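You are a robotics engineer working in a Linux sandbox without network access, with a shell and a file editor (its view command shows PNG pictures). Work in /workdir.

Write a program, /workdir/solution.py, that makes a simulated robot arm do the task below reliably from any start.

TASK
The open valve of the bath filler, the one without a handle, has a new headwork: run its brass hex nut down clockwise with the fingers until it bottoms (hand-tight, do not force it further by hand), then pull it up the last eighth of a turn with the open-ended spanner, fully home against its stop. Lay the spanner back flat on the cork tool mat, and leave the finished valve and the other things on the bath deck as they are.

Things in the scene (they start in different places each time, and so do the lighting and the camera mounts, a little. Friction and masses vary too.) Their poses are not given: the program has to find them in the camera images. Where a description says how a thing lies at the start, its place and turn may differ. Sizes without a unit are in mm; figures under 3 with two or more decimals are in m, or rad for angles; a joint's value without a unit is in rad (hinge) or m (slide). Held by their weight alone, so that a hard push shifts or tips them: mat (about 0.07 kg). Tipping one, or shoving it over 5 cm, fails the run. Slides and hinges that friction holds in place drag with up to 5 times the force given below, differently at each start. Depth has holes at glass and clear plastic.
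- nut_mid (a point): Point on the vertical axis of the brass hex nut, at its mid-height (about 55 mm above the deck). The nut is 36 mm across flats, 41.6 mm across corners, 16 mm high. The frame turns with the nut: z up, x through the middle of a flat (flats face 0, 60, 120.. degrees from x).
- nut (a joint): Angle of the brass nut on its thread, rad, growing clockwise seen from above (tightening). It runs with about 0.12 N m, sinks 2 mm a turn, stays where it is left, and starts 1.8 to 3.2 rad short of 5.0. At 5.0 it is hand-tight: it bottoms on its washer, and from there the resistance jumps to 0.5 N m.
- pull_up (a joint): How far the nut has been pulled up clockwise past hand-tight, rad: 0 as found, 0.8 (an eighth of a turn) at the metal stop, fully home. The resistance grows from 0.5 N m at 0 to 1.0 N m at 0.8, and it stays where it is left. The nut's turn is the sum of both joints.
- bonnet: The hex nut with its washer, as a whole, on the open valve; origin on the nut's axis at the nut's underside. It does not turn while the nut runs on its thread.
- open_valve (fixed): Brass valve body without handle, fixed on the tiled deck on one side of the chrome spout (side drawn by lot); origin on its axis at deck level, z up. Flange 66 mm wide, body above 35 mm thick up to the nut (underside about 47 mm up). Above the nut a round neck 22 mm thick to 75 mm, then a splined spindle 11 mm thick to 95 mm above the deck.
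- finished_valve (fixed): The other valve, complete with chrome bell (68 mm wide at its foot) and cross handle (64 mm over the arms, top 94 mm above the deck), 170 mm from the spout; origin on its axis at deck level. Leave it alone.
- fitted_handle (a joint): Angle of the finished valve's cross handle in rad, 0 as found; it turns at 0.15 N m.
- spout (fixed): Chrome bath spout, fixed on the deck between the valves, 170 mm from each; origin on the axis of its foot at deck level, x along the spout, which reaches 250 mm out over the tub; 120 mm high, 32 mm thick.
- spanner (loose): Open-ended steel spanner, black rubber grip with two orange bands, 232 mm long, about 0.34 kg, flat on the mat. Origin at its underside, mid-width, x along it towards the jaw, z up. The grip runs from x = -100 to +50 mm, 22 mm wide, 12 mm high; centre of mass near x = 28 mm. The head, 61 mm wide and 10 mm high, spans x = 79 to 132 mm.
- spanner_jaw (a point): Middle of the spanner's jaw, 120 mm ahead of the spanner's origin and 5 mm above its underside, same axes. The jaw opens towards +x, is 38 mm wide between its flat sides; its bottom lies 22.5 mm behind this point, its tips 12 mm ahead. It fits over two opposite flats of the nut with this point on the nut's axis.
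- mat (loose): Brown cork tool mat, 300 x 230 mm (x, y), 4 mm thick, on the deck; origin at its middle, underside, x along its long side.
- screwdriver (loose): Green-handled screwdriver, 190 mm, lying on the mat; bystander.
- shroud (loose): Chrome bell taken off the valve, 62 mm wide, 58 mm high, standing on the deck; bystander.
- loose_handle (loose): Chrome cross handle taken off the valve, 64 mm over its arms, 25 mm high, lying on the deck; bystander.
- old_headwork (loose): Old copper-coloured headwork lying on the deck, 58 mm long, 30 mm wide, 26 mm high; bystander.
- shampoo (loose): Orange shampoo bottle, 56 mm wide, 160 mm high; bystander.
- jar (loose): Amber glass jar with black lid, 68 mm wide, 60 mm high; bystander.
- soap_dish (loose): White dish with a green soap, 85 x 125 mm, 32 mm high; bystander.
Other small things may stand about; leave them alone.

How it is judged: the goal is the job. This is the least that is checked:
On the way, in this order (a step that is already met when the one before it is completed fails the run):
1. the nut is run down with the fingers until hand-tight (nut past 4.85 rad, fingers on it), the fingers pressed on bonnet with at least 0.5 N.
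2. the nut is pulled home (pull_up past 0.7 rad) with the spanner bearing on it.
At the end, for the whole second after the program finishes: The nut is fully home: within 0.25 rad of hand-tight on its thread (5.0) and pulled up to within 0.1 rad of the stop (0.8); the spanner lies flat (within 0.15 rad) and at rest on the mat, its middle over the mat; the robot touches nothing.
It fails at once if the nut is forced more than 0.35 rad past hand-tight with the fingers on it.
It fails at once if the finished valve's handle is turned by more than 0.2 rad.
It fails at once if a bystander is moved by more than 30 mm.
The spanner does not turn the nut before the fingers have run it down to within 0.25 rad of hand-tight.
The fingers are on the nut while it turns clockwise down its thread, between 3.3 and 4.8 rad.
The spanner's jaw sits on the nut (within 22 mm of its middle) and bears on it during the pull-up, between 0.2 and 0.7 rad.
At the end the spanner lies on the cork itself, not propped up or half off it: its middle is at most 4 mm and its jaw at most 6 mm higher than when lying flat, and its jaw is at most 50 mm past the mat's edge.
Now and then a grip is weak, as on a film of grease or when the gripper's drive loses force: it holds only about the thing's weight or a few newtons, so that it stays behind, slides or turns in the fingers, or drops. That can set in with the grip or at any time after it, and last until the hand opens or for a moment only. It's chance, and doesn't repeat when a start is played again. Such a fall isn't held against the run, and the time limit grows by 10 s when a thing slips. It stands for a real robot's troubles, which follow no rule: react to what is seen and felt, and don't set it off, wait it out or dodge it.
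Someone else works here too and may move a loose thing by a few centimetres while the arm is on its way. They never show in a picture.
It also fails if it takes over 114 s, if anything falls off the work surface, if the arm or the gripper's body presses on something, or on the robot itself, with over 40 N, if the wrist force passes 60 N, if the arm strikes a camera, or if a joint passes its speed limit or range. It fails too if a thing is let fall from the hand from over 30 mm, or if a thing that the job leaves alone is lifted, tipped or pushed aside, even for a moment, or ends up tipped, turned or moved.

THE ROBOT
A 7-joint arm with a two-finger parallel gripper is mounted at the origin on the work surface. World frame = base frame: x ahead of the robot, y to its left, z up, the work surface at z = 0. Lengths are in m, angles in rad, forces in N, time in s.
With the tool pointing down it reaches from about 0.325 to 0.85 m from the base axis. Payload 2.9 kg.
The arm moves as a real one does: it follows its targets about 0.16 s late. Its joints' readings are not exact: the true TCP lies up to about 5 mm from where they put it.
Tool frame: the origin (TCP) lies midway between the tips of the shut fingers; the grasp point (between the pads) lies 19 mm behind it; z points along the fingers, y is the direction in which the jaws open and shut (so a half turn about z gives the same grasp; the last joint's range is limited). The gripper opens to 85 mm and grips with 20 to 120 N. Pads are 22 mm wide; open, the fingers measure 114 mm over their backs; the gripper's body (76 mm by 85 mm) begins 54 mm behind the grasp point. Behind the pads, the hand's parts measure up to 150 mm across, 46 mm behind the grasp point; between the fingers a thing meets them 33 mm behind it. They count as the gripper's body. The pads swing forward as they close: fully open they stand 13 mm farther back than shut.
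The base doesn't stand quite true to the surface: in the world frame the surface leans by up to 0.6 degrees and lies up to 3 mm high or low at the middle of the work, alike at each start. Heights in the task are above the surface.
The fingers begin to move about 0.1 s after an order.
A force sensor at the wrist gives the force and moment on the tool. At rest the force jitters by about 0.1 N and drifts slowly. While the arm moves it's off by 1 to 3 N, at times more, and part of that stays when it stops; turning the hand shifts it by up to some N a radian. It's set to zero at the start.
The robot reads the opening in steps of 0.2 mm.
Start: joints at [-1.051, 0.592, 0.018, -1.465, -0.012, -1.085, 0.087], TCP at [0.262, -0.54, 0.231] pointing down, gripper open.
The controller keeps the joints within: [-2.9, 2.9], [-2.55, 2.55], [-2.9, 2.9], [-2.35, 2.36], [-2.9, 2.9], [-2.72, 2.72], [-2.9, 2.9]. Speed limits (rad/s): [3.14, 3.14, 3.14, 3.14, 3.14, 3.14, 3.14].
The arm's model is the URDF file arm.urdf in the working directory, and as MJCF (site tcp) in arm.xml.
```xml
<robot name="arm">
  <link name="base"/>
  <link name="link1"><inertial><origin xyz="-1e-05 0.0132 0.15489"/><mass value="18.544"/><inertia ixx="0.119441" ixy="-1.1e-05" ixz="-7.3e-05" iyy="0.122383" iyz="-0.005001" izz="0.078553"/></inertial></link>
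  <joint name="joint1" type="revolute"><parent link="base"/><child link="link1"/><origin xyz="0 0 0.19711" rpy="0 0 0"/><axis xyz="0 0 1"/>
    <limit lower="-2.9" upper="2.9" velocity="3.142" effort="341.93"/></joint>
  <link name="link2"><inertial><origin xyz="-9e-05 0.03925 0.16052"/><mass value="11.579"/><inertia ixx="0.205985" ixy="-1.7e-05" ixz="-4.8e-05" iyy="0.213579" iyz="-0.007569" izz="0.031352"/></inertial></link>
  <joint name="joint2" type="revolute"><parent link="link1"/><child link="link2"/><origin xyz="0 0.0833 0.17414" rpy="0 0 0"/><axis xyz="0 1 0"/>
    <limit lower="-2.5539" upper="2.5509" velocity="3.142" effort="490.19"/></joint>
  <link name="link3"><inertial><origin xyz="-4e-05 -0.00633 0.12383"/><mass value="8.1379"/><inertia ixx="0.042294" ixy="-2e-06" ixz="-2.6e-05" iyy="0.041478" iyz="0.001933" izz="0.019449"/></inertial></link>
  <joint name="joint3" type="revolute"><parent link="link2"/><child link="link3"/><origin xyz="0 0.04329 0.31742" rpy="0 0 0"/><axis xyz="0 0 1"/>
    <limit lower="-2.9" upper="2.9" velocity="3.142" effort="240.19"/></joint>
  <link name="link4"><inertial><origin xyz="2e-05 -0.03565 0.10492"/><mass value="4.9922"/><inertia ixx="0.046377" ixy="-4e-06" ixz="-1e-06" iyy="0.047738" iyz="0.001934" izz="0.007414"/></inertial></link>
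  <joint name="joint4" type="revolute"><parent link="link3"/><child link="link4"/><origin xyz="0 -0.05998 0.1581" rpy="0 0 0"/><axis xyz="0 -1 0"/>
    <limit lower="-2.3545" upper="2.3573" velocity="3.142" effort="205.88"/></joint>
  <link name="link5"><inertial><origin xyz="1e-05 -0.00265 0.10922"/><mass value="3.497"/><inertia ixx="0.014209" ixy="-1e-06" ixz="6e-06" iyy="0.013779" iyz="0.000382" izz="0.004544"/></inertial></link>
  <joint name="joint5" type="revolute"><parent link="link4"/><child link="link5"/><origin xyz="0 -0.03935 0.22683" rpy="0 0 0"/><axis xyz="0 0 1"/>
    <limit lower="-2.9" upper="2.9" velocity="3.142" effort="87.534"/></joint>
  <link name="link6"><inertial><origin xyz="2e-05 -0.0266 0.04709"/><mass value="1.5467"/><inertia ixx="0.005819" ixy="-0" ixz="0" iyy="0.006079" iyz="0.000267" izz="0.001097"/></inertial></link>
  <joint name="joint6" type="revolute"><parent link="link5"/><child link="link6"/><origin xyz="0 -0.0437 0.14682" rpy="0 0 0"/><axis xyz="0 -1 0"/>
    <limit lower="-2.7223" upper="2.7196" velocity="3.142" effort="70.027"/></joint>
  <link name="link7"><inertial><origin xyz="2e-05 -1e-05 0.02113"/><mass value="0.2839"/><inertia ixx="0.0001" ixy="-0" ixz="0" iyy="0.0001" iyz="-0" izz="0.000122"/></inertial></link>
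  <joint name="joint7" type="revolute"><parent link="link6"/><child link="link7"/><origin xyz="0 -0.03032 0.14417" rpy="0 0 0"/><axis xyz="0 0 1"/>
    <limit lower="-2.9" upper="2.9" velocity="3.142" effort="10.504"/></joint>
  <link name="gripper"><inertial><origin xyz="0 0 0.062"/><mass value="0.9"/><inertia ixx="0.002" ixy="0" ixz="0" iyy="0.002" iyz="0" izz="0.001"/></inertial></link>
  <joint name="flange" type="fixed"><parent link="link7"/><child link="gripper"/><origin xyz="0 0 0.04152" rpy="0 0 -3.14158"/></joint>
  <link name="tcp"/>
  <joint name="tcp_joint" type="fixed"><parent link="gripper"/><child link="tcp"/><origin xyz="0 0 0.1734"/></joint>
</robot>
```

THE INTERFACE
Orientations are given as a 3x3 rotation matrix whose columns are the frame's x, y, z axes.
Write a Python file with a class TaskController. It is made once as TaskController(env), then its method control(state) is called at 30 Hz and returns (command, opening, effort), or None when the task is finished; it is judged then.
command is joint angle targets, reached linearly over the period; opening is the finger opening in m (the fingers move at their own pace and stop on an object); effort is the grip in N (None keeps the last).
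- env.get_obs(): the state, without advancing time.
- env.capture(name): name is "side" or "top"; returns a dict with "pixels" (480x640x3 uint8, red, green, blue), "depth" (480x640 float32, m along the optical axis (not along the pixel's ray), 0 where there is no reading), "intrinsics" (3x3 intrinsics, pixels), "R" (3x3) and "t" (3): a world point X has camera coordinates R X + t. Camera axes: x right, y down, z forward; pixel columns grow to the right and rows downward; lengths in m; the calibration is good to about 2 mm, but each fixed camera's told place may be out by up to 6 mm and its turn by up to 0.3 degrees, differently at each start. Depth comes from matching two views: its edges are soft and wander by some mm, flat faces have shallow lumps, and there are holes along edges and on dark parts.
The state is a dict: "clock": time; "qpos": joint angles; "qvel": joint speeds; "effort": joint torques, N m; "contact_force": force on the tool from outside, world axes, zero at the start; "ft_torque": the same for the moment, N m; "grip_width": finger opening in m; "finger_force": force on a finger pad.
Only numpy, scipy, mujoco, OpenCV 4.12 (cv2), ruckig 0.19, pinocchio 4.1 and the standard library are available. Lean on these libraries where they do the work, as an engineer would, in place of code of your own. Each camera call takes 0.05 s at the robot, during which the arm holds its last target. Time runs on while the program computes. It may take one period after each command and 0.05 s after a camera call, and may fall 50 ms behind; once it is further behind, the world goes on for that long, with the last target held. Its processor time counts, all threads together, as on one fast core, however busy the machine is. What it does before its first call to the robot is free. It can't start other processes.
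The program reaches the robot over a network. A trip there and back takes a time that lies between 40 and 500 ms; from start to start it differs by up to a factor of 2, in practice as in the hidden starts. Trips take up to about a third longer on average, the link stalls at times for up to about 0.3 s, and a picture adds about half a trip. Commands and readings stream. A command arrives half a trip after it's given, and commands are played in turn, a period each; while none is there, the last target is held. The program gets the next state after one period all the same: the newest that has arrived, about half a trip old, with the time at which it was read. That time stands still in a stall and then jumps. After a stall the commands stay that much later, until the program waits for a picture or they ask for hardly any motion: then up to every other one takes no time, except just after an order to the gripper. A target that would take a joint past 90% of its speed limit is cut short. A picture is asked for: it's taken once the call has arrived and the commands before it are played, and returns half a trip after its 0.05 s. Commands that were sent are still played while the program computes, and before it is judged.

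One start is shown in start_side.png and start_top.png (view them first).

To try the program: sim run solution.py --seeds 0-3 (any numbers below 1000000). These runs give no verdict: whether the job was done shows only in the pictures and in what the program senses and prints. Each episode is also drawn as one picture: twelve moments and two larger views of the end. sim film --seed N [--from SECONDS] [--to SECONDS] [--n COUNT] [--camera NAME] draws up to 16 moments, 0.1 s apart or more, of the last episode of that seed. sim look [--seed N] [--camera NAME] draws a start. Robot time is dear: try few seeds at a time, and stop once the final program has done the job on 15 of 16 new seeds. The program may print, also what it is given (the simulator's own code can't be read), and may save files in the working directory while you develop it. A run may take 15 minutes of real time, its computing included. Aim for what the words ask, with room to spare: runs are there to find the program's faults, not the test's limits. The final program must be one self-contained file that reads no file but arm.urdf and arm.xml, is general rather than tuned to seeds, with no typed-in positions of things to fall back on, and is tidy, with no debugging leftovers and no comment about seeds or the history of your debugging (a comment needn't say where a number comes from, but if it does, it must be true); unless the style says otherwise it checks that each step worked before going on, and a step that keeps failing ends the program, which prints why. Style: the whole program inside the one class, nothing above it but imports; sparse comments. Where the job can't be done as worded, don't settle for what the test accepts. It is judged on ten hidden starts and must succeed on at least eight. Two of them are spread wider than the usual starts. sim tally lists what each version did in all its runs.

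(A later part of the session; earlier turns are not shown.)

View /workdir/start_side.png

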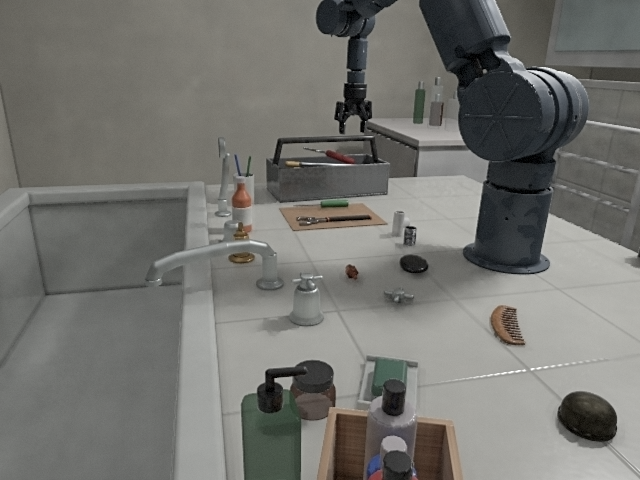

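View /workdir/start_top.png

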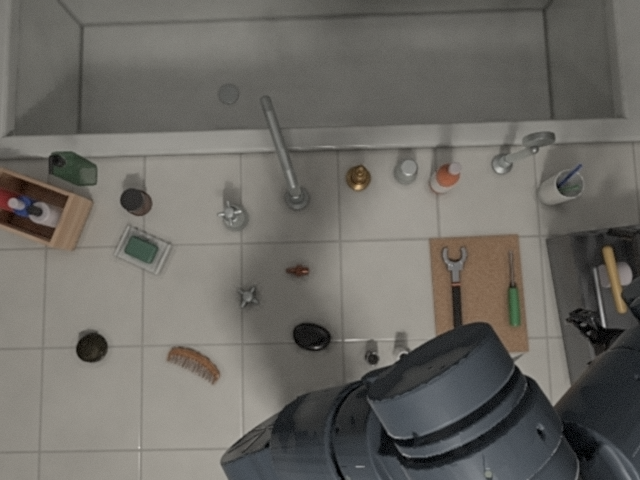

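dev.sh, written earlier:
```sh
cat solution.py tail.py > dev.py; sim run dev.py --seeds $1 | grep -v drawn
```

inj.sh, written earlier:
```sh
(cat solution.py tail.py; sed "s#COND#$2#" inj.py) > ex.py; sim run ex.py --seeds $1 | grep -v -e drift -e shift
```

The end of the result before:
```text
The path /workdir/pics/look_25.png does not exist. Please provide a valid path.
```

```bash
cd /workdir && cat -n solution.py | sed -n 1,420p
```

```bash
cd /workdir && cat -n solution.py | sed -n 420,800p; cat tail.py dev.sh inj.py inj.sh
```

```text
     1	from collections import deque
     2	from contextlib import suppress
     3	from itertools import product
     4	
     5	import cv2
     6	import mujoco
     7	import numpy as np
     8	from ruckig import InputParameter, Ruckig, Trajectory
     9	from scipy import ndimage, optimize
    10	from scipy.spatial import cKDTree
    11	from scipy.spatial.transform import Rotation
    12	
    13	
    14	class TaskController:
    15	    """Runs the valve's nut down by hand, pulls it home with the spanner and lays the spanner back.
    16	
    17	    Hand poses are (x, y, z, yaw) with the tool pointing down. Each step is a generator that
    18	    yields once per control period.
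    19	    """
    20	
    21	    DT = 1 / 30
    22	    SIXTH = np.pi / 3
    23	    FLATS, NUT_MID, SPINDLE_TOP, PITCH, PULL_UP = 0.036, 0.054, 0.095, 0.002, 0.8
    24	    MAT_SIZE, MAT_TOP = np.array([0.3, 0.23]), 0.004
    25	    GRIP_WIDTH, GRIP_TOP, TAIL, BALANCE, JAW = 0.022, 0.012, -0.1, 0.028, 0.12
    26	    JAW_PLAY, JAW_SLACK = 0.24, 0.0017  # the play in rad includes the give under load
    27	    REACH = 0.362, 0.82
    28	    STANDOFF, TIP_GAP, EMPTY = 0.045, 0.0025, 0.012
    29	
    30	    class Failure(Exception):
    31	        """Ends the program."""
    32	
    33	    class Setback(Exception):
    34	        """Spoils one try with the spanner."""
    35	
    36	    def __init__(self, env):
    37	        cv2.setNumThreads(1)
    38	        self.env = env
    39	        self.model = mujoco.MjModel.from_xml_path("arm.xml")
    40	        self.data = mujoco.MjData(self.model)
    41	        self.opening, self.effort = 0.085, 30.0
    42	        self.wrenches, self.clocks = deque(maxlen=6), deque(maxlen=4)
    43	        self.plane, self.shift = None, np.zeros(3)
    44	        self.holding = self.home = self.doubted = False
    45	        self.steps = self.job()
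    46	
    47	    def control(self, state):
    48	        self.width, self.pinch = state["grip_width"], state["finger_force"]
    49	        self.joints = np.array(state["qpos"])
    50	        self.here = self.pose_of(self.joints)
    51	        self.wrenches.append(np.r_[state["contact_force"], state["ft_torque"]])
    52	        self.clocks.append(state["clock"])
    53	        try:
    54	            next(self.steps)
    55	        except StopIteration:
    56	            return None
    57	        except self.Failure as why:
    58	            self.say(f"giving up: {why}")
    59	            return None
    60	        return self.q.copy(), self.opening, self.effort
    61	
    62	    def say(self, text):
    63	        print(f"[{self.clocks[-1]:5.1f} s] {text}")
    64	
    65	    # The job
    66	
    67	    def job(self):
    68	        self.q, self.pose = self.joints.copy(), self.here.copy()
    69	        self.lookout = np.r_[0, -np.hypot(*self.pose[:2]), self.pose[2] + 0.03]
    70	        yield from self.move(self.lookout_pose())
    71	        yield from self.settle(0.02)
    72	        yield from self.survey()
    73	        yield from self.run_down()
    74	        yield from self.gauge_height()
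    75	        for _ in range(6):
    76	            try:
    77	                yield from self.spanner_work()
    78	            except self.Setback as why:
    79	                self.say(f"setback: {why}")
    80	                with suppress(self.Setback):
    81	                    if self.holding and self.width > self.EMPTY:
    82	                        yield from self.lay_back()
    83	                self.holding = False
    84	            if (yield from self.inspect()):
    85	                self.say("done: the nut is home and the spanner lies on the mat")
    86	                return
    87	        raise self.Failure("the work with the spanner keeps going wrong")
    88	
    89	    def survey(self):
    90	        for _ in range(3):
    91	            shot = self.look()
    92	            self.map_things(shot)
    93	            nut, self.mat = self.find_nut(shot), self.find_mat(shot)
    94	            if nut and self.mat:
    95	                self.nut, self.flat = nut
    96	                self.spanner = self.find_spanner(shot)
    97	                if self.spanner is not None:
    98	                    self.witness = self.env.capture("side")
    99	                    return
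   100	            yield
   101	        raise self.Failure("cannot find the nut, the mat and the spanner")
   102	
   103	    def spanner_work(self):
   104	        yield from self.pick_up()
   105	        if not self.home and not self.awkward:
   106	            yield from self.bring_to_nut()
   107	            try:
   108	                yield from self.slide_on()
   109	                yield from self.pull()
   110	            except self.Setback:
   111	                yield from self.slide_off()
   112	                raise
   113	            yield from self.slide_off()
   114	        yield from self.lay_back()
   115	
   116	    def inspect(self):
   117	        """Looks the work over from the side of the deck; true if nothing is left to do."""
   118	        yield from self.travel(self.lookout_pose(), 0.02)
   119	        for _ in range(3):
   120	            shot = self.look()
   121	            self.map_things(shot)
   122	            self.mat = self.find_mat(shot) or self.mat
   123	            self.spanner = self.find_spanner(shot)
   124	            if self.spanner is not None:
   125	                break
   126	            yield
   127	        else:
   128	            raise self.Failure("cannot find the spanner")
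   129	        self.witness = self.env.capture("side")
   130	        seen = [nut[1] for nut in map(self.find_nut, (shot, self.look())) if nut]
   131	        error = 0.0 if self.at_valve else np.angle(np.exp(6j * (np.array(seen) - self.flat)).sum()) / 6
   132	        if error > 0.14 or (abs(error) > 0.06 and not self.home):
   133	            self.say(f"the nut stands {error:+.2f} rad from where it was believed")
   134	            self.flat, self.home = self.flat + error, False
   135	        return self.home and not self.propped and self.mat_margin(self.spanner) > 0
   136	
   137	    def lookout_pose(self):
   138	        """Where the arm hides nothing of the deck from the camera above."""
   139	        return np.r_[self.lookout, self.pose[3] + self.bearing(self.lookout) - self.bearing(self.pose)]
   140	
   141	    # By hand
   142	
   143	    def run_down(self):
   144	        start = self.bearing(self.nut) + 1.0
   145	        yaw = start + self.wrap(self.flat + np.pi / 2 - start, self.SIXTH)
   146	        self.opening = 0.07
   147	        yield from self.travel([*self.nut, 0.115, yaw], 0.02)
   148	        yield from self.move([*self.nut, self.deck(self.nut) / 2 + self.NUT_MID - 0.005, yaw], 0.08)
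   149	        yield from self.settle()
   150	        seen = self.nut.copy()
   151	        yield from self.clamp_nut()
   152	        first = self.here.copy()
   153	        yield from self.release(0.07)
   154	        yield from self.move([*first[:2], self.pose[2], yaw + self.SIXTH])
   155	        yield from self.settle()
   156	        yield from self.clamp_nut()
   157	        self.nut = self.centre_of([first, self.here])
   158	        if np.linalg.norm(self.nut - self.here[:2]) > 0.001 or self.width > self.FLATS + 0.0003:
   159	            yield from self.regrip_nut(self.pose[3])
   160	
   161	        origin, drag, track = self.here[3], [], []
   162	        for slips in range(5):
   163	            if (yield from self.turn_nut(origin - (0.9 if slips else 1.45), origin - 0.9, drag, track)):
   164	                break
   165	            self.say("the fingers slipped on the nut")
   166	            yield from self.regrip_nut(track[-1][3] if track else origin)
   167	        else:
   168	            raise self.Failure("the fingers keep slipping on the nut")
   169	        self.tight = self.here[3] - np.pi / 2
   170	        yield from self.settle(angle=0.015)
   171	        self.flat = self.here[3] - np.pi / 2
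   172	        self.nut = self.centre_of(track)
   173	        self.say(f"hand-tight after {origin - self.tight - np.pi / 2:.2f} rad")
   174	        yield from self.release(0.06)
   175	        self.correct_camera(np.r_[self.nut - seen, 0])
   176	
   177	    def clamp_nut(self):
   178	        """Closes slowly, giving way to the finger that touches first."""
   179	        self.effort = 25.0
   180	        self.tare()
   181	        across, held, shifts = self.unit(self.pose[3] + np.pi / 2), 0, 0
   182	        for _ in range(110):
   183	            push = self.load()[:2] @ across
   184	            if abs(push) > 3 and self.width > self.FLATS + 0.004 and shifts < 2:
   185	                shifts += 1
   186	                off = np.sign(push) * (self.width - self.FLATS) / 2 + (self.here - self.pose)[:2] @ across
   187	                self.opening = self.width + 0.002
   188	                yield from self.move(self.pose + np.r_[across * off, 0, 0])
   189	                yield from self.wait(0.4)
   190	                yield from self.settle(0.0015)
   191	                self.opening = self.FLATS + 0.006
   192	            if not self.stalled():
   193	                self.opening = self.opening - 0.025 * self.DT if self.opening > self.FLATS else 0.0
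   194	            held = held + 1 if self.opening == 0 and self.pinch > 10 else 0
   195	            if held > 6:
   196	                break
   197	            yield
   198	        if not self.FLATS - 0.003 < self.width < self.FLATS + 0.007:
   199	            raise self.Failure(f"the fingers closed to {self.width * 1e3:.0f} mm, not on the nut")
   200	
   201	    def regrip_nut(self, yaw):
   202	        """Grips afresh, and again if the opening shows that the pads are not on two flats."""
   203	        for _ in range(3):
   204	            yield from self.release(0.047)
   205	            yield from self.move([*self.nut, self.pose[2], yaw])
   206	            yield from self.settle()
   207	            yield from self.clamp_nut()
   208	            if self.width < self.FLATS + 0.0003:
   209	                return
   210	            skew = np.pi / 6 - np.arccos(min((self.width + 0.0006) * np.cos(np.pi / 6) / self.FLATS, 1))
   211	            yaw += np.sign(self.load(6)[5]) * skew
   212	
   213	    def turn_nut(self, slow_yaw, alert_yaw, drag, track):
   214	        """Turns until the torque jumps (true) or the fingers lose the flats (false)."""
   215	        speed = 0.0
   216	        while self.q[6] < 2.8:
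   217	            torque = self.load(2)[5]
   218	            if self.width > self.FLATS + 0.002 or self.pinch < 8:
   219	                return False
   220	            if self.here[3] < alert_yaw and drag and torque > np.median(drag[-90:]) + 0.18:
   221	                return True
   222	            if self.width < self.FLATS + 0.0003:
   223	                track.append(self.here)
   224	                drag.append(torque)
   225	            if not self.stalled():
   226	                speed += np.clip((0.9 if self.pose[3] > slow_yaw else 0.2) - speed, -0.12, 0.12)
   227	                step = speed * self.DT
   228	                self.aim([*self.nut, self.pose[2] - self.PITCH * step / (2 * np.pi), self.pose[3] - step])
   229	            yield
   230	        raise self.Failure("the nut does not bottom")
   231	
   232	    def centre_of(self, poses):
   233	        """The point that lies midway between the pads in all these poses."""
   234	        poses = np.array(poses)
   235	        across = self.unit(poses[:, 3] + np.pi / 2)
   236	        return np.linalg.lstsq(across, (across * poses[:, :2]).sum(1), rcond=None)[0]
   237	
   238	    def gauge_height(self):
   239	        """Touches the spindle's top with the shut fingers to learn the deck's true height."""
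   240	        top = max(self.deck(self.nut) / 2, 0) + self.SPINDLE_TOP
   241	        yield from self.move([*self.nut, top + 0.012, self.pose[3]])
   242	        yield from self.settle(0.006)
   243	        self.opening = 0.0
   244	        yield from self.until(lambda: self.width < 0.002, 1.5)
   245	        self.tare()
   246	        yield from self.move([*self.nut, top + 0.005, self.pose[3]], 0.015)
   247	        if not (yield from self.creep([0, 0, -1], 0.003, 0.016, lambda: self.load()[2] > 2.5)):
   248	            raise self.Failure("no spindle under the fingers")
   249	        self.correct_camera(np.r_[0, 0, self.here[2] - self.SPINDLE_TOP - self.deck(self.nut)])
   250	
   251	    # With the spanner
   252	
   253	    def pick_up(self):
   254	        self.opening, self.effort = 0.05, 50.0  # a much harder grip makes the wrist chatter on the nut
   255	        pose = self.grasp_pose()
   256	        yield from self.travel(pose + [0, 0, 0.045, 0], 0.003)
   257	        if not self.doubted and self.spanner_moved():
   258	            self.doubted = True
   259	            raise self.Setback("the spanner has been moved")
   260	        self.doubted = False
   261	        yield from self.move(pose + [0, 0, 0.022, 0])
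   262	        self.tare()
   263	        if (yield from self.creep([0, 0, -1], 0.015, 0.022, lambda: self.load()[2] > 5)):
   264	            raise self.Setback("the fingers landed on something")
   265	        yield from self.settle()
   266	        self.opening = 0.0
   267	        yield from self.until(lambda: self.width < self.GRIP_WIDTH + 0.001, 1.2)
   268	        yield from self.wait(0.15)
   269	        if abs(self.width - self.GRIP_WIDTH) > 0.005:
   270	            yield from self.release(0.05)
   271	            raise self.Setback("missed the spanner's grip")
   272	        self.holding = True
   273	        self.hang = self.here[2] - pose[2] + self.TIP_GAP
   274	        yield from self.move(self.pose + [0, 0, 0.018, 0], 0.06)
   275	        yield from self.settle(0.002)
   276	        if self.slipping():
   277	            yield from self.set_down(0.018)
   278	            raise self.Setback("the spanner did not come up in a firm grip")
   279	        if self.at_valve:
   280	            yield from self.move(self.pose - np.r_[0.03 * self.unit(self.spanner[2]), 0, 0], 0.04)
   281	
   282	    def grasp_pose(self):
   283	        """Where to take the spanner; it is awkward if it must be laid out afresh before it can be used."""
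   284	        along = max(np.arange(-0.072, 0.04, 0.01), key=self.grasp_merit)
   285	        xy = self.spanner[:2] + along * self.unit(self.spanner[2])
   286	        self.lever = self.JAW - along
   287	        self.ways = self.approaches()
   288	        merit, self.flip, self.heading, self.entry_yaw = self.plan(xy, self.spanner[2])
   289	        cramped = merit < min(max((m for _, m in self.ways), default=0) - 0.015, 0.02)
   290	        self.awkward = self.propped or cramped or abs(along - self.BALANCE) > 0.015
   291	        if self.home or self.awkward:
   292	            self.flip = 0.0 if abs(self.wrap(self.last_joint(xy, self.spanner[2]))) < np.pi / 2 else np.pi
   293	        z = self.deck(xy) + np.polyval(self.underside, along) + self.TIP_GAP
   294	        return np.r_[xy, z, self.reachable_yaw(xy, self.spanner[2] - self.flip)]
   295	
   296	    def plan(self, xy, lie):
   297	        """The best (merit, flip of the hand, heading onto the nut, hand's yaw there) for a spanner lying so."""
   298	        options = []
   299	        for heading, merit in self.ways:
   300	            hands = [self.nut - 0.1 * self.unit(heading - turn) for turn in (0, 0.65, 1.3)]
   301	            for flip in (0.0, np.pi):
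   302	                yaw = self.reachable_yaw(xy, lie - flip)
   303	                entry = self.reachable_yaw(hands[1], heading - flip - 0.65) + 0.65
   304	                if not (self.strained(xy, yaw) or self.strained(hands[0], entry)
   305	                        or self.strained(hands[2], entry - 1.3)):
   306	                    options.append((merit - 0.001 * abs(yaw - entry), flip, heading, entry))
   307	        return max(options, default=(-1.0, 0.0, 0.0, 0.0))
   308	
   309	    def grasp_merit(self, along):
   310	        """Favours the centre of mass, provided that the fingers and the hand have room there."""
   311	        xy, height = self.things
   312	        x, y = np.abs((xy - self.spanner[:2]) @ self.axes(self.spanner[2]).T - [along, 0]).T
   313	        over = height - np.polyval(self.underside, along)
   314	        gaps = np.r_[np.maximum(x - 0.012, y - 0.04)[(y > 0.021) & (over > 0.01)],
   315	                     np.maximum(x - 0.02, y - 0.055)[over > 0.04], np.maximum(x - 0.04, y - 0.07)[over > 0.06]]
   316	        radius = np.linalg.norm(self.spanner[:2] + along * self.unit(self.spanner[2]))
   317	        return gaps.min(initial=0.004) + min(radius - self.REACH[0], 0) - 0.05 * abs(along - self.BALANCE)
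   318	
   319	    def approaches(self):
   320	        """The headings on which the jaw fits the nut and the sweep is free, each with a merit for its room."""
   321	        xy, height = self.things
   322	        others = (np.linalg.norm(xy - self.nut, axis=1) > 0.042)
   323	        low, middle, tall, tub = (cKDTree(xy[others & pick]) for pick in
   324	                                  (height > 0.02, height > 0.039, height > 0.085, height < -0.03))
   325	        to_go, ways = self.flat - self.tight + self.PULL_UP, []
   326	        for heading in self.flat + np.pi / 2 + self.SIXTH * np.arange(6):
   327	            sweep = [(turn, 0.0) for turn in np.linspace(0, to_go + 0.38, 14)]
   328	            turn, out = np.array(sweep + [(0, self.STANDOFF), (to_go + 0.05, self.STANDOFF)]).T
   329	            back = -self.unit(heading - turn)
   330	            shaft = np.vstack([self.nut + back * (out + r)[:, None] for r in np.linspace(0.05, 0.213, 12)])
   331	            hand = self.nut + back * (out + self.JAW - self.BALANCE)[:, None]
   332	            room = min(middle.query(shaft)[0].min() - 0.014, middle.query(hand)[0].min() - 0.04,
   333	                       tall.query(hand)[0].min() - 0.075, np.linalg.norm(shaft, axis=1).min() - 0.15)
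   334	            radius = np.linalg.norm(hand, axis=1)
   335	            if room > 0 and self.REACH[0] < radius.min() and radius.max() < self.REACH[1]:
   336	                ways.append((heading, min(room, 0.035) + 0.2 * min(tub.query(hand)[0].min(), 0.06)
   337	                             + 0.15 * min(low.query(shaft)[0].min(), 0.04)))
   338	        if not ways and not self.home:
   339	            raise self.Failure("no room to swing the spanner")
   340	        return ways
   341	
   342	    def jaw_pose(self, depth, side=0.0, turn=0.0):
   343	        """Hand pose that puts the jaw this far past the nut's axis, turned clockwise about that axis."""
   344	        heading = self.heading - turn
   345	        xy = self.nut + (depth - self.lever) * self.unit(heading) + side * self.unit(heading + np.pi / 2)
   346	        return np.r_[xy, self.deck(self.nut) + self.NUT_MID - 0.003 + self.hang, self.entry_yaw - turn]
   347	
   348	    def jaw_place(self, pose):
   349	        """The inverse of jaw_pose."""
   350	        turn = self.entry_yaw - pose[3]
   351	        off = pose[:2] - self.nut
   352	        heading = self.heading - turn
   353	        return off @ self.unit(heading) + self.lever, off @ self.unit(heading + np.pi / 2), turn
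   354	
   355	    def nut_torque(self):
   356	        load, arm = self.load(3), self.here[:2] - self.nut
   357	        return load[5] + arm[0] * load[1] - arm[1] * load[0]
   358	
   359	    def bring_to_nut(self):
   360	        self.side, self.entry_flat = 0.0, self.flat
   361	        yield from self.travel(self.jaw_pose(-self.STANDOFF), 0.002)
   362	        self.check_hold()
   363	
   364	    def slide_on(self):
   365	        ahead, left = self.unit(self.heading), self.unit(self.heading + np.pi / 2)
   366	        blocked = lambda: self.load(2)[:2] @ ahead < -5 or self.slipping()
   367	        for _ in range(4):
   368	            self.tare()
   369	            hit = yield from self.creep([*ahead, 0], 0.013, -0.003 - self.jaw_place(self.pose)[0], blocked)
   370	            if not hit:
   371	                hit = yield from self.creep([*ahead, 0], 0.007, 0.02, blocked)
   372	            self.check_hold()
   373	            if not hit:
   374	                raise self.Setback("the jaw did not meet the nut")
   375	            depth, side, _ = self.jaw_place(self.here)
   376	            if depth > -0.011:
   377	                self.lever += self.JAW_SLACK - depth
   378	                self.say(f"jaw on the nut, {self.lever * 1e3:.0f} mm from the hand")
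   379	                yield from self.move(self.jaw_pose(0, self.side))
   380	                return
   381	            yield from self.wait(0.3)
   382	            # The tip that is caught shows in the moment about the nut's axis.
   383	            load = self.load(3)
   384	            caught = np.sign(self.nut_torque() + 0.01 * load[:2] @ left)
   385	            self.side = side + 0.0013 * caught
   386	            self.say(f"a tip of the jaw caught on the nut; moving {'left' if caught > 0 else 'right'}")
   387	            yield from self.move(self.jaw_pose(depth - 0.014, self.side), 0.05)
   388	            yield from self.settle()
   389	        raise self.Setback("the jaw does not go onto the nut")
   390	
   391	    def pull(self):
   392	        """Swings the spanner about the nut's axis until the torque climbs steeply at the stop."""
   393	        flat, to_go = self.flat, self.flat - self.tight + self.PULL_UP
   394	        stop = to_go + self.JAW_PLAY
   395	        turn, speed, drag = 0.0, 0.0, [0.0]
   396	        seat, trim = np.array([0.001, self.side]), np.zeros(2)
   397	        while turn < stop + 0.25:
   398	            (*place, turned), torque = self.jaw_place(self.here), self.nut_torque()
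   399	            self.check_hold()
   400	            if np.linalg.norm(self.load(2)[:3]) > 35:
   401	                raise self.Setback("the spanner jams")
   402	            if torque > 0.3:
   403	                self.flat = flat - np.clip(turned - self.JAW_PLAY + 0.04, 0, max(to_go, 0))
   404	            if turned < stop - 0.12:
   405	                drag.append(torque)
   406	                if turned > max(flat - self.tight, 0) + 0.4 and max(drag[-10:]) < 0.25:
   407	                    raise self.Setback("the jaw does not bear on the nut")
   408	            elif torque > max(np.median(drag[-15:]), 0.85) + 0.4:
   409	                self.home, self.flat = True, flat - to_go
   410	                self.say(f"at the stop with {torque:.1f} N m, {turned - stop:+.2f} rad from where it was expected")
   411	                return
   412	            if not self.stalled():
   413	                speed += np.clip((0.35 if turn < stop else 0.1) - speed, -0.04, 0.04)
   414	                turn += speed * self.DT
   415	                trim = np.clip(trim + 0.8 * (seat - place) * self.DT, -0.004, 0.004)
   416	                self.aim(self.jaw_pose(*(seat + trim), turn))
   417	            yield
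   418	        raise self.Setback("felt no stop")
   419	
   420	    def slide_off(self):
```

```text
   420	    def slide_off(self):
   421	        """Eases the jaw back until it is square with the nut, then draws it off."""
   422	        depth, _, turn = self.jaw_place(self.pose)
   423	        square = self.entry_flat - self.flat + 0.06
   424	        if depth > -0.01 and turn > square:
   425	            turn = max(square, turn - 0.4)
   426	            yield from self.move(self.jaw_pose(0, self.side, turn), 0.04, 0.4)
   427	            yield from self.settle(0.004, 0.02)
   428	        yield from self.move(self.jaw_pose(-self.STANDOFF, self.side, turn), 0.04)
   429	        yield from self.settle(0.008)
   430	
   431	    def lay_back(self):
   432	        shot = self.look()
   433	        self.mat = self.find_mat(shot) or self.mat
   434	        x, y, heading = self.resting_place(shot)
   435	        xy = np.array([x, y]) + (self.JAW - self.lever) * self.unit(heading)
   436	        z = self.deck(xy) + self.MAT_TOP + self.hang
   437	        yield from self.travel([*xy, z + 0.011, self.reachable_yaw(xy, heading - self.flip)], 0.002)
   438	        yield from self.set_down(0.011)
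   439	
   440	    def set_down(self, height):
   441	        if self.width > self.EMPTY:
   442	            self.tare()
   443	            yield from self.creep([0, 0, -1], 0.0035, height + 0.006, lambda: self.load()[2] > 6 or self.width < self.EMPTY)
   444	            self.aim(np.r_[self.pose[:2], self.here[2], self.pose[3]])
   445	        yield from self.release(0.045)
   446	        self.holding = False
   447	
   448	    def resting_place(self, shot):
   449	        """The spanner's pose on the mat that keeps farthest from its edges and from what lies on it."""
   450	        centre, angle = self.mat
   451	        height = cv2.medianBlur(np.nan_to_num(shot["height"]), 3)
   452	        lying = (height > 0.012) & ~ndimage.maximum_filter(height > 0.045, 15)
   453	        xy = np.r_[shot["xy"][lying & (np.linalg.norm(shot["xy"] - centre, axis=2) < 0.25)], self.on_mat, [[0, 0]]]
   454	        things, options = cKDTree(xy), []
   455	        for skew, half_turns, aside in product((0, -0.2, 0.2, -0.4, 0.4), (0, 1), np.arange(-0.07, 0.071, 0.01)):
   456	            heading = angle + skew + np.pi * half_turns
   457	            place = np.r_[centre + aside * self.unit(angle + np.pi / 2) - 0.016 * self.unit(heading), heading]
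   458	            hand = place[:2] + (self.JAW - self.lever) * self.unit(heading)
   459	            yaw = self.reachable_yaw(hand, heading - self.flip)
   460	            room = things.query(self.outline(place))[0].min()
   461	            merit = (min(room - 0.025, self.mat_margin(place), 0.025) + 0.05 * min(room, 0.085 - abs(aside))
   462	                     - 0.01 * abs(skew) - 0.001 * abs(yaw - self.pose[3]) - self.strained(hand, yaw))
   463	            if not self.home and merit > 0:
   464	                grasp = place[:2] + self.BALANCE * self.unit(heading)
   465	                merit += np.clip(min(self.plan(grasp, heading + slack)[0] for slack in (-0.06, 0.06)), 0, 0.035)
   466	            options.append((merit, *place))
   467	        return max(options)[1:]
   468	
   469	    def slipping(self):
   470	        return not self.EMPTY < self.width < self.GRIP_WIDTH + 0.002 or self.pinch < 25
   471	
   472	    def check_hold(self):
   473	        if self.slipping():
   474	            raise self.Setback(f"the grip on the spanner gave way ({self.width * 1e3:.0f} mm, {self.pinch:.0f} N)")
   475	
   476	    # Motion and touch
   477	
   478	    def travel(self, goal, tolerance):
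   479	        """Up, across at a height that clears everything on the way, and down."""
   480	        goal = np.array(goal, float)
   481	        path = np.array([self.between(self.pose, goal, s) for s in np.linspace(0, 1, 40)])
   482	        xy, height = self.things
   483	        near = lambda points, radius: height[cKDTree(points).query(xy, distance_upper_bound=radius)[0] < radius]
   484	        clear = max(near(path[:, :2], 0.06).max(initial=0), near(path[:, :2], 0.1).max(initial=0) - 0.04)
   485	        if self.holding:
   486	            along = self.unit(path[:, 3] + self.flip)[:, None] * (self.lever - np.linspace(0, 0.22, 10))[:, None]
   487	            clear = max(clear, near((path[:, None, :2] + along).reshape(-1, 2), 0.045).max(initial=0))
   488	            clear += 0.04 * self.awkward
   489	        z = max(clear + 0.035, 0.07)
   490	        if self.pose[2] < z:
   491	            yield from self.move([*self.pose[:2], z, self.pose[3]])
   492	        yield from self.move([*goal[:2], max(z, goal[2]), goal[3]], 0.4 if self.holding else 0.55)
   493	        if self.holding and self.width < self.EMPTY:
   494	            raise self.Setback("the spanner has dropped")
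   495	        if goal[2] < z:
   496	            yield from self.move(goal, 0.2)
   497	        yield from self.settle(tolerance, max(0.01, 5 * tolerance))
   498	
   499	    def move(self, goal, speed=0.4, turn=2.0):
   500	        start, goal = self.pose.copy(), np.array(goal, float)
   501	        twist = self.last_joint(goal, goal[3]) - self.last_joint(start, start[3])
   502	        spans = np.maximum([np.linalg.norm((goal - start)[:3]), abs(twist)], 1e-6)
   503	        task, profile = InputParameter(1), Trajectory(1)
   504	        task.current_position, task.target_position = [0.0], [1.0]
   505	        task.max_velocity, task.max_acceleration, task.max_jerk = (
   506	            [min(*(np.array(limits) / spans), 1e3)] for limits in ((speed, turn), (1.2, 4.0), (8.0, 25.0)))
   507	        Ruckig(1).calculate(task, profile)
   508	        for t in np.arange(self.DT, profile.duration + self.DT, self.DT):
   509	            s = profile.at_time(min(t, profile.duration))[0][0]
   510	            self.aim(self.between(start, goal, s))
   511	            yield
   512	
   513	    def between(self, start, goal, s):
   514	        """Interpolates round the base rather than across it."""
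   515	        pose = start + (goal - start) * s
   516	        radius = np.interp(s, [0, 1], [np.hypot(*start[:2]), np.hypot(*goal[:2])])
   517	        pose[:2] = radius * self.unit(np.interp(s, [0, 1], [self.bearing(start), self.bearing(goal)]))
   518	        return pose
   519	
   520	    def creep(self, direction, speed, distance, stop):
   521	        """Moves straight on until stop() holds (true) or the distance is covered (false)."""
   522	        while distance > 1e-6:
   523	            if stop():
   524	                return True
   525	            if not self.stalled():
   526	                step = min(speed * self.DT, distance)
   527	                distance -= step
   528	                self.aim(self.pose + step * np.r_[direction, 0])
   529	            yield
   530	        return False
   531	
   532	    def settle(self, distance=0.001, angle=0.01):
   533	        def arrived():
   534	            error = self.here - self.pose
   535	            return np.linalg.norm(error[:3]) < distance and abs(error[3]) < max(angle, 3 * distance)
   536	        yield from self.until(arrived, 1.0)
   537	
   538	    def release(self, opening):
   539	        self.opening = opening
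   540	        yield from self.until(lambda: self.width > min(opening - 0.003, self.FLATS + 0.014), 1.5)
   541	
   542	    def until(self, condition, timeout):
   543	        for _ in range(round(timeout / self.DT)):
   544	            if condition():
   545	                return
   546	            yield
   547	
   548	    def wait(self, seconds):
   549	        yield from self.until(lambda: False, seconds)
   550	
   551	    def stalled(self):
   552	        return self.clocks[0] == self.clocks[-1]
   553	
   554	    def tare(self):
   555	        self.zero = np.mean(self.wrenches, axis=0)
   556	
   557	    def load(self, samples=1):
   558	        return np.mean(list(self.wrenches)[-samples:], axis=0) - self.zero
   559	
   560	    # Kinematics
   561	
   562	    def aim(self, pose):
   563	        self.pose = np.array(pose, float)
   564	        c, s = self.unit(pose[3])
   565	        attitude = np.array([[c, s, 0], [s, -c, 0], [0, 0, -1]])
   566	        jacobian, free = np.zeros((6, 7)), [0, 1, 3, 4, 5, 6]
   567	        for _ in range(10):
   568	            position, rotation = self.tool(self.q)
   569	            error = np.r_[self.pose[:3] - position, Rotation.from_matrix(attitude @ rotation.T).as_rotvec()]
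   570	            if np.abs(error).max() < 1e-5:
   571	                break
   572	            mujoco.mj_comPos(self.model, self.data)
   573	            mujoco.mj_jacSite(self.model, self.data, jacobian[:3], jacobian[3:], 0)
   574	            self.q[free] += np.linalg.solve(jacobian[:, free], error)
   575	        if np.abs(error).max() > 1e-3 or (np.abs(self.q) > self.model.jnt_range[:, 1] - 0.01).any():
   576	            raise self.Failure(f"the pose {self.pose.round(3)} is out of reach")
   577	
   578	    def tool(self, q):
   579	        self.data.qpos[:] = q
   580	        mujoco.mj_kinematics(self.model, self.data)
   581	        return self.data.site_xpos[0].copy(), self.data.site_xmat[0].reshape(3, 3).copy()
   582	
   583	    def pose_of(self, q):
   584	        position, rotation = self.tool(q)
   585	        near = q[0] - q[6]
   586	        return np.r_[position, near + self.wrap(np.arctan2(rotation[1, 0], rotation[0, 0]) - near)]
   587	
   588	    def last_joint(self, xy, yaw):
   589	        """Roughly the last joint's angle in a pose."""
   590	        return self.bearing(xy) - yaw + 0.11
   591	
   592	    def reachable_yaw(self, xy, yaw):
   593	        angle = self.last_joint(xy, yaw)
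   594	        return yaw + angle - self.wrap(angle)
   595	
   596	    def strained(self, xy, yaw):
   597	        return abs(self.last_joint(xy, yaw)) > 2.78 or np.hypot(*xy) < self.REACH[0]
   598	
   599	    @staticmethod
   600	    def bearing(xy):
   601	        return np.arctan2(xy[1], xy[0])
   602	
   603	    @staticmethod
   604	    def unit(angle):
   605	        return np.stack([np.cos(angle), np.sin(angle)], axis=-1)
   606	
   607	    def axes(self, angle):
   608	        return self.unit(angle + np.array([0, np.pi / 2]))
   609	
   610	    @staticmethod
   611	    def wrap(angle, period=2 * np.pi):
   612	        return (angle + period / 2) % period - period / 2
   613	
   614	    # Vision
   615	
   616	    def look(self):
   617	        """Takes a picture from above and adds each pixel's place and its height over the deck."""
   618	        shot = dict(self.env.capture("top"))
   619	        shot["t"] = shot["t"] - shot["R"] @ self.shift
   620	        K, depth = shot["intrinsics"], shot["depth"]
   621	        v, u = np.indices(depth.shape)
   622	        rays = np.dstack([(u - K[0, 2]) / K[0, 0], (v - K[1, 2]) / K[1, 1], np.ones(depth.shape)]) @ shot["R"]
   623	        eye = -shot["t"] @ shot["R"]
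   624	        points = eye + rays * np.where(depth > 0, depth, (0.04 - eye[2]) / rays[..., 2])[..., None]
   625	        if self.plane is None:
   626	            deck = points[::3, ::3][abs(points[::3, ::3, 2]) < 0.025]
   627	            A, keep = np.c_[deck[:, :2], np.ones(len(deck))], np.ones(len(deck), bool)
   628	            for tolerance in (0.012, 0.007, 0.005, 0.004, 0.004):
   629	                self.plane = np.linalg.lstsq(A[keep], deck[keep, 2], rcond=None)[0]
   630	                keep = abs(A @ self.plane - deck[:, 2]) < tolerance
   631	        height = np.where(depth > 0, points[..., 2] - self.deck(points[..., :2]), np.nan)
   632	        shot.update(xy=points[..., :2], height=height.astype(np.float32),
   633	                    hsv=cv2.cvtColor(cv2.blur(shot["pixels"], (2, 2)), cv2.COLOR_RGB2HSV))
   634	        return shot
   635	
   636	    def deck(self, xy):
   637	        return xy @ self.plane[:2] + self.plane[2]
   638	
   639	    def correct_camera(self, shift):
   640	        """Moves all that was and will be seen into the frame in which the arm reads its own place."""
   641	        self.shift += shift
   642	        self.plane[2] += shift[2] - self.plane[:2] @ shift[:2]
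   643	        self.spanner[:2] += shift[:2]
   644	        self.mat = self.mat[0] + shift[:2], self.mat[1]
   645	        self.things = self.things[0] + shift[:2], self.things[1]
   646	        self.on_mat = self.on_mat + shift[:2]
   647	
   648	    def map_things(self, shot):
   649	        """Keeps the points that stand above or below the deck; wide holes in the depth may be glass."""
   650	        glass = ndimage.binary_opening(np.isnan(shot["height"]), np.ones((7, 7)))
   651	        xy, height = shot["xy"], np.where(glass, 0.07, cv2.medianBlur(np.nan_to_num(shot["height"]), 3))
   652	        arm = (height > 0.3) | (height > self.here[2] - 0.03) & (np.linalg.norm(xy - self.here[:2], axis=2) < 0.12)
   653	        keep = (abs(height) > 0.012) & (np.isfinite(shot["height"]) | glass) & ~ndimage.maximum_filter(arm, 11)
   654	        self.things = xy[::2, ::2][keep[::2, ::2]], height[::2, ::2][keep[::2, ::2]]
   655	
   656	    def sample(self, shot, image, xy, z):
   657	        """Reads an image where it shows these places at height z."""
   658	        uv = (np.dstack([xy, self.deck(xy) + z]) @ shot["R"].T + shot["t"]) @ shot["intrinsics"].T
   659	        return cv2.remap(image, (uv[..., :2] / uv[..., 2:]).astype(np.float32), None, cv2.INTER_LINEAR)
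   660	
   661	    @staticmethod
   662	    def grid(centre, half, step):
   663	        line = np.arange(-round(half / step), round(half / step) + 1) * step
   664	        return np.dstack(np.meshgrid(line, line, indexing="ij")) + centre
   665	
   666	    def find_nut(self, shot):
   667	        """The nut's axis and the direction that one of its flats faces, or None."""
   668	        hue, saturation, _ = cv2.split(shot["hsv"])
   669	        brass = ((hue > 11) & (hue < 32) & (saturation > 55)).astype(np.float32)
   670	        height = np.nan_to_num(shot["height"], nan=0.035)
   671	        labels, _ = ndimage.label(ndimage.binary_opening((height > 0.04) & (height < 0.11) & (brass > 0)))
   672	        best, centre = 0.4, None
   673	        for label, box in enumerate(ndimage.find_objects(labels), 1):
   674	            blob = labels[box] == label
   675	            if 50 < blob.sum() < 500:
   676	                middle = shot["xy"][box][blob].mean(0)
   677	                xy = self.grid(middle, 0.045, 0.002)
   678	                radius, h = np.linalg.norm(xy - middle, axis=2), self.sample(shot, height, xy, 0.06)
   679	                score = (self.sample(shot, brass, xy, 0.03)[radius < 0.024].mean() * (h[radius < 0.014] > 0.05).mean()
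   680	                         * (h[(radius > 0.028) & (radius < 0.04)] < 0.035).mean())
   681	                if score > best:
   682	                    best, centre = score, middle
   683	        if centre is None:
   684	            return None
   685	        for _ in range(3):
   686	            xy = self.grid(centre, 0.03, 0.001)
   687	            offset = (xy - centre) @ [1, 1j]
   688	            solid = np.clip((self.sample(shot, height, xy, 0.058) - 0.028) / 0.024, 0, 1) * (abs(offset) < 0.028)
   689	            centre = (xy * solid[..., None]).sum((0, 1)) / solid.sum()
   690	        corners = (solid * (abs(offset) > 0.013) * np.exp(6j * np.angle(offset))).sum()
   691	        return centre, np.angle(corners) / 6 + np.pi / 6
   692	
   693	    def find_mat(self, shot):
   694	        """The mat's middle and the direction of its long side, or None unless it is seen whole."""
   695	        hue, saturation, _ = cv2.split(shot["hsv"])
   696	        cork = (hue > 4) & (hue < 22) & (saturation > 52) & (abs(shot["height"] - self.MAT_TOP) < 0.01)
   697	        labels, count = ndimage.label(ndimage.binary_opening(ndimage.binary_closing(cork), np.ones((3, 3))))
   698	        if not count:
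   699	            return None
   700	        xy = shot["xy"][cork & (labels == np.bincount(labels.ravel())[1:].argmax() + 1)]
   701	        centre, size, degrees = cv2.minAreaRect(xy.astype(np.float32))
   702	        if np.abs(np.sort(size)[::-1] - self.MAT_SIZE).max() > 0.025:
   703	            return None
   704	        return np.array(centre), np.radians(degrees) + (np.pi / 2 if size[0] < size[1] else 0)
   705	
   706	    def outline(self, spanner):
   707	        """Points round the spanner in the pose (x, y, heading)."""
   708	        side = [(x, 0.011) for x in np.linspace(self.TAIL, 0.07, 9)] + [(0.095, 0.03), (0.132, 0.03)]
   709	        along, across = np.r_[side, np.multiply(side, [1, -1])].T[..., None]
   710	        return spanner[:2] + along * self.unit(spanner[2]) + across * self.unit(spanner[2] + np.pi / 2)
   711	
   712	    def mat_margin(self, spanner):
   713	        centre, angle = self.mat
   714	        local = (self.outline(spanner) - centre) @ self.axes(angle).T
   715	        return (self.MAT_SIZE / 2 - abs(local)).min()
   716	
   717	    @staticmethod
   718	    def spanner_template(x, y):
   719	        """Weights for darkness and for height over the spanner's own frame, each summing to nothing."""
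   720	        y = abs(y)
   721	        grip = np.maximum(abs(x + 0.025) - 0.065, y - 0.011)
   722	        head = np.maximum.reduce([np.hypot(x - 0.113, y) - 0.032, x - 0.132, np.minimum(x - 0.098, 0.019 - y)])
   723	        body = np.minimum(np.maximum(abs(x + 0.005) - 0.095, y - 0.011), head)
   724	        return [(d < 0) / (d < 0).sum() - (abs(d - 0.007) < 0.006) / (abs(d - 0.007) < 0.006).sum()
   725	                for d in (grip, body)]
   726	
   727	    def find_spanner(self, shot):
   728	        """The spanner's (x, y, heading), or None; also notes how it lies and what else is on the mat."""
   729	        grey = cv2.cvtColor(shot["pixels"], cv2.COLOR_RGB2GRAY).astype(np.float32) + 1
   730	        height = np.nan_to_num(shot["height"], nan=0.012)
   731	        hidden = cv2.dilate((height > 0.07).astype(np.uint8), np.ones((5, 5), np.uint8)) > 0
   732	        dark = 1 - grey / cv2.morphologyEx(grey, cv2.MORPH_CLOSE, np.ones((19, 19), np.uint8))
   733	        smooth = cv2.blur(np.clip(height, 0, 0.07), (3, 3))
   734	        ground = cv2.morphologyEx(smooth, cv2.MORPH_OPEN, np.ones((31, 31), np.uint8))
   735	        raised = np.clip((height - ground) / 0.016, 0, 1)
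   736	        hue, saturation, value = cv2.split(shot["hsv"])
   737	        green = (hue > 45) & (hue < 90) & (saturation > 70) & (value > 45)
   738	        features = [np.select([hidden, green], [0.25, 0], f).astype(np.float32) for f in (dark, raised)]
   739	        level = self.MAT_TOP + self.GRIP_TOP
   740	
   741	        step = 0.004
   742	        xy, patch = self.grid((self.mat[0] + self.nut) / 2, 0.6, step), self.grid(0, 0.148, step)
   743	        views = [self.sample(shot, cv2.blur(f, (3, 3)), xy, level) for f in features]
   744	        best = (-1,)
   745	        for angle in np.arange(0, 2 * np.pi, 0.1):
   746	            weights = self.spanner_template(patch @ self.unit(angle), patch @ self.unit(angle + np.pi / 2))
   747	            match = sum(cv2.matchTemplate(v, w.astype(np.float32), cv2.TM_CCORR) for v, w in zip(views, weights))
   748	            i, j = np.unravel_index(match.argmax(), match.shape)
   749	            best = max(best, (match[i, j], *xy[i + len(patch) // 2, j + len(patch) // 2], angle))
   750	
   751	        local = np.dstack(np.meshgrid(np.arange(-0.1155, 0.148, 0.002), np.arange(-0.047, 0.048, 0.002)))
   752	        weights = self.spanner_template(local[..., 0], local[..., 1])
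   753	        on_grip = (abs(local[..., 0] + 0.025) < 0.065) & (abs(local[..., 1]) < 0.006)
   754	        place = lambda pose: pose[:2] + local @ self.axes(pose[2])
   755	        misfit = lambda pose: -sum((self.sample(shot, f, place(pose), level) * w).sum()
   756	                                   for f, w in zip(features, weights))
   757	        pose = np.array(best[1:])
   758	        for _ in range(2):
   759	            simplex = pose + np.r_[[[0, 0, 0]], np.diag([0.004, 0.004, 0.04])]
   760	            fit = optimize.minimize(misfit, pose, method="Nelder-Mead",
   761	                                    options=dict(initial_simplex=simplex, xatol=3e-4, fatol=1e-3))
   762	            pose = fit.x
   763	            tops = self.sample(shot, height, place(pose), level)
   764	            level = np.median(tops[on_grip])
   765	        if -fit.fun < 0.58:
   766	            return None
   767	        tail, neck = (np.median(tops[on_grip & (abs(local[..., 0] - x) < 0.02)]) for x in (-0.075, 0.025))
   768	        lying = self.MAT_TOP if self.mat_margin(pose) > -0.08 else 0.0
   769	        self.at_valve = np.linalg.norm(pose[:2] + self.JAW * self.unit(pose[2]) - self.nut) < 0.05
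   770	        self.propped = (self.at_valve or max(tail, neck) > lying + self.GRIP_TOP + 0.007
   771	                        or (not lying and abs(tail - neck) > 0.004))
   772	        ends = np.maximum(np.array([tail, neck]) - self.GRIP_TOP, lying) if self.propped else [lying, lying]
   773	        self.underside = np.polyfit([-0.075, 0.025], ends, 1)
   774	        xy, h = self.things
   775	        others = cKDTree(np.r_[self.outline(pose), [pose[:2] + 0.1 * self.unit(pose[2])]]).query(xy)[0] > 0.022
   776	        self.on_mat = xy[others & (h > 0) & (np.linalg.norm(xy - self.mat[0], axis=1) < 0.25)]
   777	        return pose
   778	
   779	    def spanner_moved(self):
   780	        """Whether the spanner has moved since it was found, seen from the side, under the hand."""
   781	        step, reach = 0.002, 30
   782	        axes = self.axes(self.spanner[2])
   783	        local = np.dstack(np.meshgrid(np.arange(-0.18, 0.2, step), np.arange(-0.094, 0.095, step)))
   784	        views = []
   785	        for shot in (self.witness, self.env.capture("side")):
   786	            grey = np.log(cv2.cvtColor(shot["pixels"], cv2.COLOR_RGB2GRAY).astype(np.float32) + 10)
   787	            detail = grey - cv2.GaussianBlur(grey, (0, 0), 4)
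   788	            views.append(self.sample(shot, detail, self.spanner[:2] + local @ axes, self.underside[1] + 0.006))
   789	        match = cv2.matchTemplate(views[1], views[0][reach:-reach, reach:-reach], cv2.TM_CCOEFF_NORMED)
   790	        shift = step * np.subtract(np.unravel_index(match.argmax(), match.shape), reach)
   791	        return np.linalg.norm(shift) > 0.007 or match[reach, reach] < 0.8


_Base = TaskController
STOP=112
class TaskController(_Base):
    def __init__(self, env):
        super().__init__(env); self.log=[]; self.shots=[]; self.sides=[]
        outer=self
        class E:
            def capture(s,n):
                c=env.capture(n)
                if n=='side': outer.sides.append((outer.clocks[-1],c))
                return c
        self.env=E()
    def look(self):
        s=super().look(); self.shots.append((self.clocks[-1],{k:s[k] for k in ('pixels','depth','intrinsics','R','t')},self.plane.copy())); return s
    def find_spanner(self,*a):
        r=super().find_spanner(*a); self.say(f'spanner {None if r is None else r.round(4)} fit {np.round(self.fit,3)}'); return r
    def spanner_moved(self):
        r=super().spanner_moved(); self.say(f'drift {self.drift}'); return r
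    def correct_camera(self,s):
        super().correct_camera(s); self.say(f'shift {(s*1e3).round(1)} deck {self.deck(self.nut)*1e3:.1f}')
    def inspect(self):
        r=yield from super().inspect()
        n=self.find_nut(self.look()); self.say(f'seen turn past tight {self.wrap(self.tight-.4-n[1],self.SIXTH)+.4:.2f} believed {self.tight-self.flat:.2f} margin {self.mat_margin(self.spanner):.3f}')
        first=self.shots[0][1]; last=self.shots[-1][1]
        d=cv2.medianBlur(np.where((first['depth']>0)&(last['depth']>0),first['depth']-last['depth'],0).astype('f4'),3)
        s=self.look(); m=ndimage.binary_opening((abs(d)>0.018)&(first['depth']>1)&(last['depth']>1),np.ones((3,3)))
        lab,k=ndimage.label(m); self.say(f"CHANGED {[(s['xy'][lab==i].mean(0).round(2).tolist(),int((lab==i).sum())) for i in range(1,k+1) if (lab==i).sum()>12]} mat moved {np.linalg.norm(self.mat[0]-self.mat0-self.shift[:2])*1e3:.0f}")
        return r
    def survey(self):
        yield from super().survey(); self.mat0=self.mat[0].copy()
    def grasp_pose(self):
        r=super().grasp_pose(); self.say(f'ways {[(round(float(self.wrap(h)),2),round(float(m),3)) for h,m in self.ways]} -> {self.wrap(self.heading):.2f} flip {self.flip:.0f} awkward {self.awkward} lever {self.lever:.3f}'); return r
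    def control(self, state):
        import pickle,time,traceback
        try: r=super().control(state)
        except Exception: traceback.print_exc(); print(traceback.format_exc()); r=None
        if state["clock"]>STOP: r=None
        g=self.steps; names=[]
        while g is not None and hasattr(g,'gi_code'): names.append(g.gi_code.co_name); g=g.gi_yieldfrom
        names=[n for n in names if n not in('job','spanner_work','until')]
        self.log.append(('/'.join(names),state,self.pose.copy(),self.here.copy(),self.opening,self.effort))
        if r is None:
            f=f'data/r_{int(time.time()*100)%10**7}.pkl'; print(f); pickle.dump((self.log,(self.shots,self.sides)),open(f,'wb'))
        return r
cat solution.py tail.py > dev.py; sim run dev.py --seeds $1 | grep -v drawn

_Dev = TaskController
class TaskController(_Dev):
    n=0
    def control(self,state):
        r=super().control(state)
        if r is None: return r
        tag=self.log[-1][0]
        if self.n==0 and (COND): self.n=1; self.say('INJECT')
        if 0<self.n<28: self.n+=1; return r[0],0.045,r[2]
        return r
(cat solution.py tail.py; sed "s#COND#$2#" inj.py) > ex.py; sim run ex.py --seeds $1 | grep -v -e drift -e shift
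```

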